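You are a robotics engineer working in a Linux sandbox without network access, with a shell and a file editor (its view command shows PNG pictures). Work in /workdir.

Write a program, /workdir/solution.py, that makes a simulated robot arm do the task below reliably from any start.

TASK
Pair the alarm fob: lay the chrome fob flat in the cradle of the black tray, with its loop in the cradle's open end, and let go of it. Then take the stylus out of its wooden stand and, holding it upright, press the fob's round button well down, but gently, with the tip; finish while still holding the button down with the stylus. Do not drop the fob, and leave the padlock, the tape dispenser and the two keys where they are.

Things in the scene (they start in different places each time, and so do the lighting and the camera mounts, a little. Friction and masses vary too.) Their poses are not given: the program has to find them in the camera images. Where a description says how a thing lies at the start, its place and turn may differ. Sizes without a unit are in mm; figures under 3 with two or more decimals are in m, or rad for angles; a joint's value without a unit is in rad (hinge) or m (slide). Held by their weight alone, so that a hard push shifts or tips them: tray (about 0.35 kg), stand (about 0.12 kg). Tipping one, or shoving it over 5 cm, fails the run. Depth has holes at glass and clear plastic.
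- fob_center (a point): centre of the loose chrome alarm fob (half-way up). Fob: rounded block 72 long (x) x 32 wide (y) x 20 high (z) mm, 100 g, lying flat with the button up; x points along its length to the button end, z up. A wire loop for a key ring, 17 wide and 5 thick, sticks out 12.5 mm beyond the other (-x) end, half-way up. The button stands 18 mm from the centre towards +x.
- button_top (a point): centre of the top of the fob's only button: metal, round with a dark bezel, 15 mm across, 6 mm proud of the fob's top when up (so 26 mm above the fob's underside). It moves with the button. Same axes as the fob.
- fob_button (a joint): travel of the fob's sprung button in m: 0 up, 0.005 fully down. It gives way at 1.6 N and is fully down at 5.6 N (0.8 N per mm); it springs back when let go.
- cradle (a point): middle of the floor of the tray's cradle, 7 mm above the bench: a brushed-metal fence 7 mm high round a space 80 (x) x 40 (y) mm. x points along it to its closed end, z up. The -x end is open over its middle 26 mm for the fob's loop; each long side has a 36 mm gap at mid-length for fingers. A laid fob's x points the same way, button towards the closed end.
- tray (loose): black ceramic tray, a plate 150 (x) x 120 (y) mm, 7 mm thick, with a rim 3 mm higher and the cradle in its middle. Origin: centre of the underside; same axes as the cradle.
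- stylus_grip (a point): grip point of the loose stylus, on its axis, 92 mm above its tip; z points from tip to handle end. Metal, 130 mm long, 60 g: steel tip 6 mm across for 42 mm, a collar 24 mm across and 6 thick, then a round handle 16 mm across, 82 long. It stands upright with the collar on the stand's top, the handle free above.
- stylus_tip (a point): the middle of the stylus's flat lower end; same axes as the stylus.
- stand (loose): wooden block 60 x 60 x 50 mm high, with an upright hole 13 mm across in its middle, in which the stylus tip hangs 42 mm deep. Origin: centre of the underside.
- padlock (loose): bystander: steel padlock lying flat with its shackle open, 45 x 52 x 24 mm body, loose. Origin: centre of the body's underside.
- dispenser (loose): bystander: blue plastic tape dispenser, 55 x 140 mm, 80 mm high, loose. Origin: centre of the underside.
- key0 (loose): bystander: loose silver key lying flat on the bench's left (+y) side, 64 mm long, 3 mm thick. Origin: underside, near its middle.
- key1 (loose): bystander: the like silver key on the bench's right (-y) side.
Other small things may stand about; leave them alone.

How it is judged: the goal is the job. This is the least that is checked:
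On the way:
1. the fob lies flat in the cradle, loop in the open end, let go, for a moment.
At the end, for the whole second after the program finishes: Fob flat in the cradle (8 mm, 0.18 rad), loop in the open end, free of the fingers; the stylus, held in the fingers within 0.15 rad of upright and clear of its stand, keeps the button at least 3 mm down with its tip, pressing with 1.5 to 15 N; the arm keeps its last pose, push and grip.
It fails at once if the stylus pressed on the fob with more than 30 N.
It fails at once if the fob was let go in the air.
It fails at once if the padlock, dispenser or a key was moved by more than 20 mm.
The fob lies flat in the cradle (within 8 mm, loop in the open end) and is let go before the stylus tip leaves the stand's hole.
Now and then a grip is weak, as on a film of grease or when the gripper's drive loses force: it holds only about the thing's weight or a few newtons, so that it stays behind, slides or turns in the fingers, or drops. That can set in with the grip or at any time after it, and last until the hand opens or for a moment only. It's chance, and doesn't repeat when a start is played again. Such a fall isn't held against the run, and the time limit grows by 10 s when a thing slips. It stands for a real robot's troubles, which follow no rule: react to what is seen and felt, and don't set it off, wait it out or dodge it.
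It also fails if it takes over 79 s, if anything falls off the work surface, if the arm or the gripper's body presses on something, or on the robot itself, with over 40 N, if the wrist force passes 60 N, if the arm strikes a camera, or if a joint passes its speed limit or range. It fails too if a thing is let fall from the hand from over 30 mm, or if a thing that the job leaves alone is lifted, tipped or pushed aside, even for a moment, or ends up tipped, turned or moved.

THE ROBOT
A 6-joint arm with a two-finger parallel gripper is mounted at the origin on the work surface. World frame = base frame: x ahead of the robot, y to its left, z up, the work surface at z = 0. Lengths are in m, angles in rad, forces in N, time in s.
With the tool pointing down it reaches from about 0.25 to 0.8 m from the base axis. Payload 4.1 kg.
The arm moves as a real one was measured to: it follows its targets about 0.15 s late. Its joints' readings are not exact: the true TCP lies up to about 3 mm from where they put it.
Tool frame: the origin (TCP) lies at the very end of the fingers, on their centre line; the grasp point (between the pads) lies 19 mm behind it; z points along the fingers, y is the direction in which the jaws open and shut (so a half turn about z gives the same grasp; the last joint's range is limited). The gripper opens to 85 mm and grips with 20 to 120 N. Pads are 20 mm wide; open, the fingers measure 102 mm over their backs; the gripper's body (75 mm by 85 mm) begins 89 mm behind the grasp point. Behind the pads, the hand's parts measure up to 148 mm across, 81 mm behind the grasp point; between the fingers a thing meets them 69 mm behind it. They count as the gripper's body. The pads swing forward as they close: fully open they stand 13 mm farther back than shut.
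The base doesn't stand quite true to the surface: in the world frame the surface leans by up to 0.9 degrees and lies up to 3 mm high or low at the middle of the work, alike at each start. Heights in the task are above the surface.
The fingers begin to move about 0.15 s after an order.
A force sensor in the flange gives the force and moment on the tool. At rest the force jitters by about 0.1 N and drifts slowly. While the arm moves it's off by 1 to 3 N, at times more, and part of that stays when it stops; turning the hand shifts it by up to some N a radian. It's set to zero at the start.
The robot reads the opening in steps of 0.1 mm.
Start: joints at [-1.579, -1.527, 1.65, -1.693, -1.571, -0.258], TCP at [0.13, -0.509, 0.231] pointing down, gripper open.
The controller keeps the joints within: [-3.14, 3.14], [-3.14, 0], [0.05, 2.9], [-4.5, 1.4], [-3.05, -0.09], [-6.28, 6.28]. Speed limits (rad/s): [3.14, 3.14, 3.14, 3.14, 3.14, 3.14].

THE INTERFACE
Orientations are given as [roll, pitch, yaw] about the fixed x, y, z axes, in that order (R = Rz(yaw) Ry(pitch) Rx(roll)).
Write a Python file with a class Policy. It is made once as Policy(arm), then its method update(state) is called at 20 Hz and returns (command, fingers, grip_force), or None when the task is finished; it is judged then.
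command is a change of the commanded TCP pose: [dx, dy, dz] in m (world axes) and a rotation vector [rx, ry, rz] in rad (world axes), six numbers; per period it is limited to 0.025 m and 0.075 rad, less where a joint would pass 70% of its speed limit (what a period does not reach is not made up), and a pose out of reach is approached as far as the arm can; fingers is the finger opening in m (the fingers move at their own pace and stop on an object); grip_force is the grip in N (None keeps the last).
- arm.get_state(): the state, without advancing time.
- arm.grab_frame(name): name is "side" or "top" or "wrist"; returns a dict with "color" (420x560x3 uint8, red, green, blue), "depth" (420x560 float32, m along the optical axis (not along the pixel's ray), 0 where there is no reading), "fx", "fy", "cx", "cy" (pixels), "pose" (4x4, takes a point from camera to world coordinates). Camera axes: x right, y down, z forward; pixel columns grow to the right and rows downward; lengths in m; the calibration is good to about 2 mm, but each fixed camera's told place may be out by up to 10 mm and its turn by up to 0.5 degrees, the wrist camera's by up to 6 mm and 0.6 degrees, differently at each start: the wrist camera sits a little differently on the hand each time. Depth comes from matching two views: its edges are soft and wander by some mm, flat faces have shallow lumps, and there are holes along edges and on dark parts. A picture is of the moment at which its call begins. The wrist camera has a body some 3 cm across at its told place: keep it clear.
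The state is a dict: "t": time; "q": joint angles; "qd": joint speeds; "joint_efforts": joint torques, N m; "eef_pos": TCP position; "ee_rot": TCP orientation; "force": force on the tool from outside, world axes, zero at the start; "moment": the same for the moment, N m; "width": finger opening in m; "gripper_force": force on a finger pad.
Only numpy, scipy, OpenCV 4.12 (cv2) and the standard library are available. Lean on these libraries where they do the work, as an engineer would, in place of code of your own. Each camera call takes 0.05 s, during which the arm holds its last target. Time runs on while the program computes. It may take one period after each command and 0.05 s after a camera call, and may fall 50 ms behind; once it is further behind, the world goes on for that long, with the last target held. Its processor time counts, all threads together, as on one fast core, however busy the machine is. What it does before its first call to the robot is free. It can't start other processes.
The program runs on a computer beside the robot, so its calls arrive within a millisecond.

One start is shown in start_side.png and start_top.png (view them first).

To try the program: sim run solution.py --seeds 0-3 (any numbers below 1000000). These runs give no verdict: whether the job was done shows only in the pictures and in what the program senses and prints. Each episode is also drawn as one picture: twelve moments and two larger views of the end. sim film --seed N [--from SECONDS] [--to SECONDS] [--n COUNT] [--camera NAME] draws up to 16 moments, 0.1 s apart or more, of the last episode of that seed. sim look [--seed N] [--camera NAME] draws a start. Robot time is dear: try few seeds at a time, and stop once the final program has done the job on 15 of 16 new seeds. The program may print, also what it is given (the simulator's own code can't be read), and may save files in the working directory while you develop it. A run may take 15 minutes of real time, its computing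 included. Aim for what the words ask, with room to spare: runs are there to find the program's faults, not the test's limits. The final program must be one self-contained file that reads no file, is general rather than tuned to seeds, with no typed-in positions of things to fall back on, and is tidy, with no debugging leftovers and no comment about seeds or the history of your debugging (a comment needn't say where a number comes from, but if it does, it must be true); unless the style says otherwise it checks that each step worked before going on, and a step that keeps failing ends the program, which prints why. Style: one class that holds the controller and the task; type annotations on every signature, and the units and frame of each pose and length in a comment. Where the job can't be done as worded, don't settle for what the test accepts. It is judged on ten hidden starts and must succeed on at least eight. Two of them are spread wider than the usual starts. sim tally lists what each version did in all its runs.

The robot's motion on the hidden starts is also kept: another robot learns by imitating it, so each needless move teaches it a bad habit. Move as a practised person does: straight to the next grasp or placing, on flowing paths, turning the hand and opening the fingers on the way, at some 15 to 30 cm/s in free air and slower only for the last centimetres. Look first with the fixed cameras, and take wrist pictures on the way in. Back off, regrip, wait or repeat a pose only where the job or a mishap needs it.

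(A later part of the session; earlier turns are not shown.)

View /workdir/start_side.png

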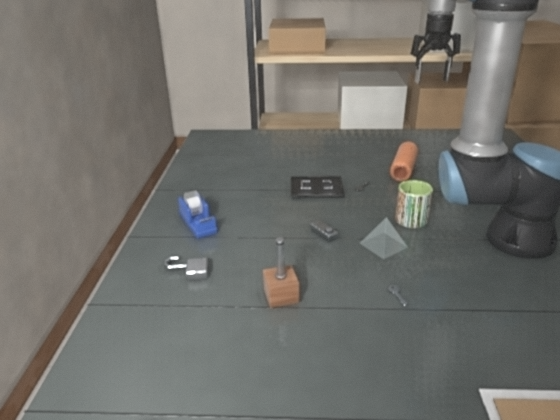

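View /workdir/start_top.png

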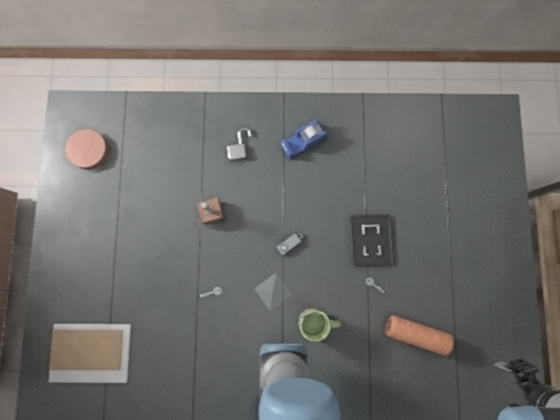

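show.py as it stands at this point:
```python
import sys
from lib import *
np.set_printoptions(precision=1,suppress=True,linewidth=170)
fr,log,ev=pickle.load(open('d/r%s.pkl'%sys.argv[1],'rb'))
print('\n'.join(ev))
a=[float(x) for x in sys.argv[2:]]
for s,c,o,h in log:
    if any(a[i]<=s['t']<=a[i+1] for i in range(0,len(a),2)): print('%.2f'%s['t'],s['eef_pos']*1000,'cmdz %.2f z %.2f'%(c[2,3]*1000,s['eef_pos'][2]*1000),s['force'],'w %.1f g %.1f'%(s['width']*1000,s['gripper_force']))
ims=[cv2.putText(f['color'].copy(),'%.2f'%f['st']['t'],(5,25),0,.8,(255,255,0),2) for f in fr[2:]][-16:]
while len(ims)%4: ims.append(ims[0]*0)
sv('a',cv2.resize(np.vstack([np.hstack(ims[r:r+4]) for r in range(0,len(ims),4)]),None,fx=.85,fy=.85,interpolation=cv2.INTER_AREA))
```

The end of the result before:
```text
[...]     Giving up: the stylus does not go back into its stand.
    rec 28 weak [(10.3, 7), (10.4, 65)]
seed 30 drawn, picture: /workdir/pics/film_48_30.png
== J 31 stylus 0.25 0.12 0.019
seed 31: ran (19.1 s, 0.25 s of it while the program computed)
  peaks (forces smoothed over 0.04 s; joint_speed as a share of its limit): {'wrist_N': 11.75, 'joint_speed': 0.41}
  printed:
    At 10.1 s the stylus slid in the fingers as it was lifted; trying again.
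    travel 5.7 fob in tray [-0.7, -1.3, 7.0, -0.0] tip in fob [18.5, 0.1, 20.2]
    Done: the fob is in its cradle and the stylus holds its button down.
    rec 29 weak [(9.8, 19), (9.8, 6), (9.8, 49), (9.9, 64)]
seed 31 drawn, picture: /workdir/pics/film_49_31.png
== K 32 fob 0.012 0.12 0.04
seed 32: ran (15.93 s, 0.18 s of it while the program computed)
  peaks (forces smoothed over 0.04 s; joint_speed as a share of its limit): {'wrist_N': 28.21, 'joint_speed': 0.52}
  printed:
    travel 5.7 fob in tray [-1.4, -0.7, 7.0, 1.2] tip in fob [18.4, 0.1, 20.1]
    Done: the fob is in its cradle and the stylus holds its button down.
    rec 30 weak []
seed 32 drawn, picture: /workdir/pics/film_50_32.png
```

```bash
cd /workdir; python3 show.py 26 | tail -12; cp pics/a.png pics/c.png; python3 show.py 27 | tail -22; cp pics/a.png pics/b.png;  python3 show.py 28 10.2 10.5 11.7 12.8 |cut -c1-110 | tail -55; python3 show.py 30 5.8 7.0 | tail -22|cut -c1-110;  python3 show.py 28 >/dev/null
```

View /workdir/pics/a.png

View /workdir/pics/b.png

```text
12.29 fallen stylus 0.89 [519.6, 112.8, 2.5, 60.0]
12.29 outline 1.43 tool xz -49.9 169.3 pitch 1.570
15.07 fallen stylus 0.78 [523.2, 114.9, 1.3, 60.0]
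15.07 outline 1.60 tool xz 12.1 113.1 pitch 0.852
15.32 fallen stylus 0.85 [523.0, 114.6, 1.1, 58.9]
15.32 outline 1.79 tool xz 37.8 84.4 pitch 0.842
18.87 fob 0.22 [462.6, -174.0, 11.2, 22.3]
18.87 outline 1.51 tool xz 62.5 59.3 pitch 0.816
19.42 fob 0.60 [461.5, -174.5, 11.2, 25.7]
19.42 outline 1.17 tool xz 62.3 59.5 pitch 0.811
19.72 outline 1.20 tool xz 62.1 59.6 pitch 0.811
22.07 outline 0.96 tool xz 61.6 58.5 pitch 0.811
0.00 search False fob 0.52 [503.9, -76.9, -4.6, 19.3]
2.48 fob 0.55 [503.2, -77.1, 1.5, 21.6]
2.83 fob 0.74 [502.8, -77.7, 1.8, 21.6]
4.48 fob 0.41 [514.0, -126.7, 43.9, 10.7]
4.48 cradle 0.63 [533.5, -228.5, 3.6, -5.4]
4.73 fob 0.45 [525.9, -185.4, 48.4, -0.8]
4.73 cradle 0.43 [532.7, -229.2, 3.3, -5.4]
4.98 fob 0.10 [520.8, -228.9, 35.1, -5.1]
5.83 search True fob 0.59 [537.0, -233.5, 3.2, -4.3]
5.83 fob 0.66 [537.8, -233.5, 3.2, -6.6]
5.83 fob 0.67 [534.7, -232.4, 10.2, -6.6]
5.83 cradle 0.60 [532.2, -229.1, 3.2, -6.6]
8.13 stylus 0.53 [464.7, 320.6, -1.8, 45.0]
8.48 stylus 0.63 [465.5, 319.8, -1.4, 45.0]
9.93 outline 1.24 tool xz -1.3 72.8 pitch -0.005
10.18 outline 1.42 tool xz -2.0 72.8 pitch -0.010
12.08 fob 0.64 [537.2, -234.7, 10.2, -6.6]
12.08 outline 1.23 tool xz -2.3 73.2 pitch -0.010
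12.33 fob 0.61 [536.0, -234.2, 10.7, -6.6]
12.33 outline 0.97 tool xz -1.9 72.8 pitch -0.015
12.63 outline 1.41 tool xz -2.4 73.6 pitch -0.015
14.73 outline 1.13 tool xz -0.7 73.2 pitch 0.000
0.00 search False tray 0.42 [549.4, 248.4, -16.2, -23.6]
0.00 search False stand 0.64 [461.3, -130.1, -11.9, -171.4]
0.00 search False fob 0.49 [474.8, 29.9, -13.4, -60.0]
2.73 fob 0.58 [483.1, 33.3, 0.6, -54.3]
3.08 fob 0.76 [483.9, 32.7, 0.6, -56.6]
4.98 fob 0.46 [517.8, 144.6, 44.0, -37.0]
4.98 cradle 0.41 [556.5, 251.3, -1.8, -22.4]
5.23 fob 0.47 [539.6, 204.6, 43.9, -26.9]
5.23 cradle 0.55 [557.7, 252.1, -1.8, -22.4]
5.48 fob 0.49 [555.3, 246.8, 30.3, -22.8]
5.48 cradle 0.54 [557.7, 252.1, -1.8, -22.4]
6.73 fob 0.73 [557.6, 252.2, 5.1, -22.5]
8.08 stylus 0.55 [473.0, -131.0, 2.3, -171.4]
8.43 stylus 0.63 [472.8, -129.8, 2.2, -171.4]
9.93 outline 0.82 tool xz -1.3 72.8 pitch -0.000
10.18 outline 1.41 tool xz -1.8 73.2 pitch -0.000
11.43 fob 0.62 [558.1, 253.4, 5.2, -21.3]
11.43 outline 0.92 tool xz -1.4 80.0 pitch -0.005
11.73 fob 0.50 [558.9, 253.3, 5.1, -21.3]
11.73 outline 1.39 tool xz -1.7 79.6 pitch -0.005
11.98 outline 1.34 tool xz 0.3 82.0 pitch 0.015
12.68 outline 1.16 tool xz -0.5 96.5 pitch 0.055
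15.38 outline 1.19 tool xz -1.3 96.5 pitch 0.045
15.38 empty stand 0.69 [473.5, -128.9, 2.4, -171.4]
10.28 [ 474.5 -129.6  144.6] cmdz 167.53 z 144.57 [-0.6 -1.1  0.4] w 15.7 g 6.7
10.33 [ 474.7 -129.3  150.2] cmdz 170.37 z 150.16 [-1.8 -2.5 -0.6] w 15.7 g 4.2
10.38 [ 475.5 -126.5  155.4] cmdz 172.23 z 155.39 [-1.5 -2.9 -1.2] w 13.5 g 64.6
10.43 [ 477.4 -120.5  160.9] cmdz 173.19 z 160.93 [-1.7 -3.6  0.2] w 13.5 g 64.1
10.48 [ 479.9 -112.2  165.5] cmdz 173.52 z 165.50 [-2.1 -3.3  0.1] w 13.5 g 64.1
11.73 [566.3 204.7 158.7] cmdz 144.57 z 158.66 [-0.2 -0.5  0.2] w 13.5 g 64.2
11.83 [572.3 228.8 152.2] cmdz 132.82 z 152.23 [-2.   0.7 -1.1] w 13.5 g 64.2
11.88 [573.9 235.7 149.2] cmdz 128.31 z 149.25 [-1.7  0.1 -0. ] w 13.5 g 64.2
11.93 [575.4 240.5 145.2] cmdz 122.99 z 145.16 [-1.4 -0.4 -0. ] w 13.5 g 64.2
11.98 [576.1 243.6 139.3] cmdz 122.41 z 139.28 [-0.5 -0.3  0.3] w 19.4 g 0.0
12.08 [576.6 246.4 128.8] cmdz 118.39 z 128.84 [-0.8 -0.6 -0.1] w 24.0 g 0.0
12.13 [576.7 246.9 125.9] cmdz 117.09 z 125.88 [-1.5 -1.4 -0.1] w 24.0 g 0.0
12.18 [576.9 247.1 123.5] cmdz 116.12 z 123.53 [-1.  -1.4  0.7] w 24.0 g 0.0
12.23 [576.9 247.3 121.1] cmdz 115.33 z 121.14 [-1.3  0.3  1.6] w 18.1 g 1.5
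12.28 [578.  248.2 120.6] cmdz 128.58 z 120.58 [-0.4  3.3 26.5] w 12.6 g 60.7
12.33 [578.5 248.4 120.4] cmdz 128.58 z 120.41 [-1.7  1.2 33. ] w 12.6 g 61.0
12.38 [578.2 248.3 121.3] cmdz 128.58 z 121.33 [-0.6 -0.7  2.1] w 12.4 g 58.6
12.43 [577.6 248.  123.2] cmdz 128.58 z 123.20 [-1.4 -1.1 -1.1] w 12.4 g 58.6
12.48 [577.7 248.  125.5] cmdz 128.58 z 125.47 [-1.5 -1.3 -0.4] w 12.4 g 58.6
12.53 [577.9 248.1 127. ] cmdz 128.58 z 126.95 [-1.2 -0.9 -0.9] w 12.4 g 58.6
12.58 [578.  248.1 127.7] cmdz 128.58 z 127.75 [-0.7 -1.  -1.1] w 12.4 g 58.6
12.63 [578.  248.1 128.1] cmdz 128.58 z 128.11 [-1.2 -1.1 -1.1] w 12.4 g 58.6
12.68 [578.  248.2 128.3] cmdz 130.00 z 128.31 [-1.  -1.1 -0.8] w 12.4 g 58.6
12.78 [578.  248.2 128.5] cmdz 137.61 z 128.47 [-0.8 -1.2 -1.2] w 12.4 g 58.6
5.83 [576.2 176.4  50.1] cmdz 48.76 z 50.05 [-1.   0.3 -0.4] w 30.0 g 30.5
5.88 [579.3 180.   49.9] cmdz 46.77 z 49.90 [-1.7  0.9 -0.8] w 30.0 g 30.5
5.93 [582.5 184.2  49.6] cmdz 42.16 z 49.59 [-2.9  0.2 -1.9] w 30.0 g 30.5
5.98 [586.5 189.9  48.9] cmdz 40.14 z 48.90 [-1.4  1.7 -0.3] w 30.0 g 30.5
6.08 [595.3 204.5  45.3] cmdz 29.89 z 45.28 [-0.6  2.6 -1. ] w 30.0 g 30.5
6.13 [598.  209.6  43.3] cmdz 25.79 z 43.33 [-1.4  2.4  0.5] w 30.0 g 30.5
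6.18 [600.2 213.5  40.2] cmdz 20.98 z 40.18 [-1.2  1.9  0.6] w 30.0 g 30.5
6.23 [601.5 216.2  35.3] cmdz 19.74 z 35.29 [-1.1  2.3 -1.5] w 30.0 g 30.5
6.33 [602.4 218.8  26.1] cmdz 15.68 z 26.09 [-1.4  3.  -1.9] w 30.0 g 30.5
6.38 [602.6 219.2  23.3] cmdz 14.20 z 23.28 [-1.3  2.5  0. ] w 36.0 g 0.0
6.43 [602.9 219.6  21. ] cmdz 13.26 z 20.97 [-1.6  2.4  0.5] w 39.8 g 0.0
6.48 [603.  219.7  18.5] cmdz 12.35 z 18.47 [-1.9  2.3  0.4] w 40.0 g 0.0
6.53 [603.  219.8  16.4] cmdz 11.85 z 16.36 [-2.1  2.1  0.2] w 34.1 g 0.0
6.58 [603.7 219.9  15.7] cmdz 15.72 z 15.72 [-7.   1.6 26.9] w 30.0 g 29.5
6.63 [604.3 220.   15.6] cmdz 15.72 z 15.59 [-7.5  1.1 31.8] w 30.0 g 29.8
6.68 [604.4 220.1  15.8] cmdz 15.72 z 15.81 [-2.4  1.9 17.5] w 30.0 g 28.7
6.73 [604.2 220.   16. ] cmdz 15.72 z 15.97 [0.1 2.6 8.4] w 30.0 g 28.8
6.78 [603.4 219.9  15.6] cmdz 15.72 z 15.56 [-1.6  2.5 -0.5] w 35.9 g 0.0
6.83 [603.2 219.9  15.5] cmdz 17.14 z 15.49 [-1.4  2.4  0.3] w 43.4 g 0.0
6.88 [603.1 219.9  15.6] cmdz 19.73 z 15.59 [-1.2  2.6  0.2] w 47.8 g 0.0
6.93 [603.1 219.9  15.9] cmdz 24.75 z 15.90 [-1.4  2.2  0.1] w 47.9 g 0.0
6.98 [603.  219.8  16.8] cmdz 31.66 z 16.82 [-1.9  2.7 -0.9] w 47.9 g 0.0
```

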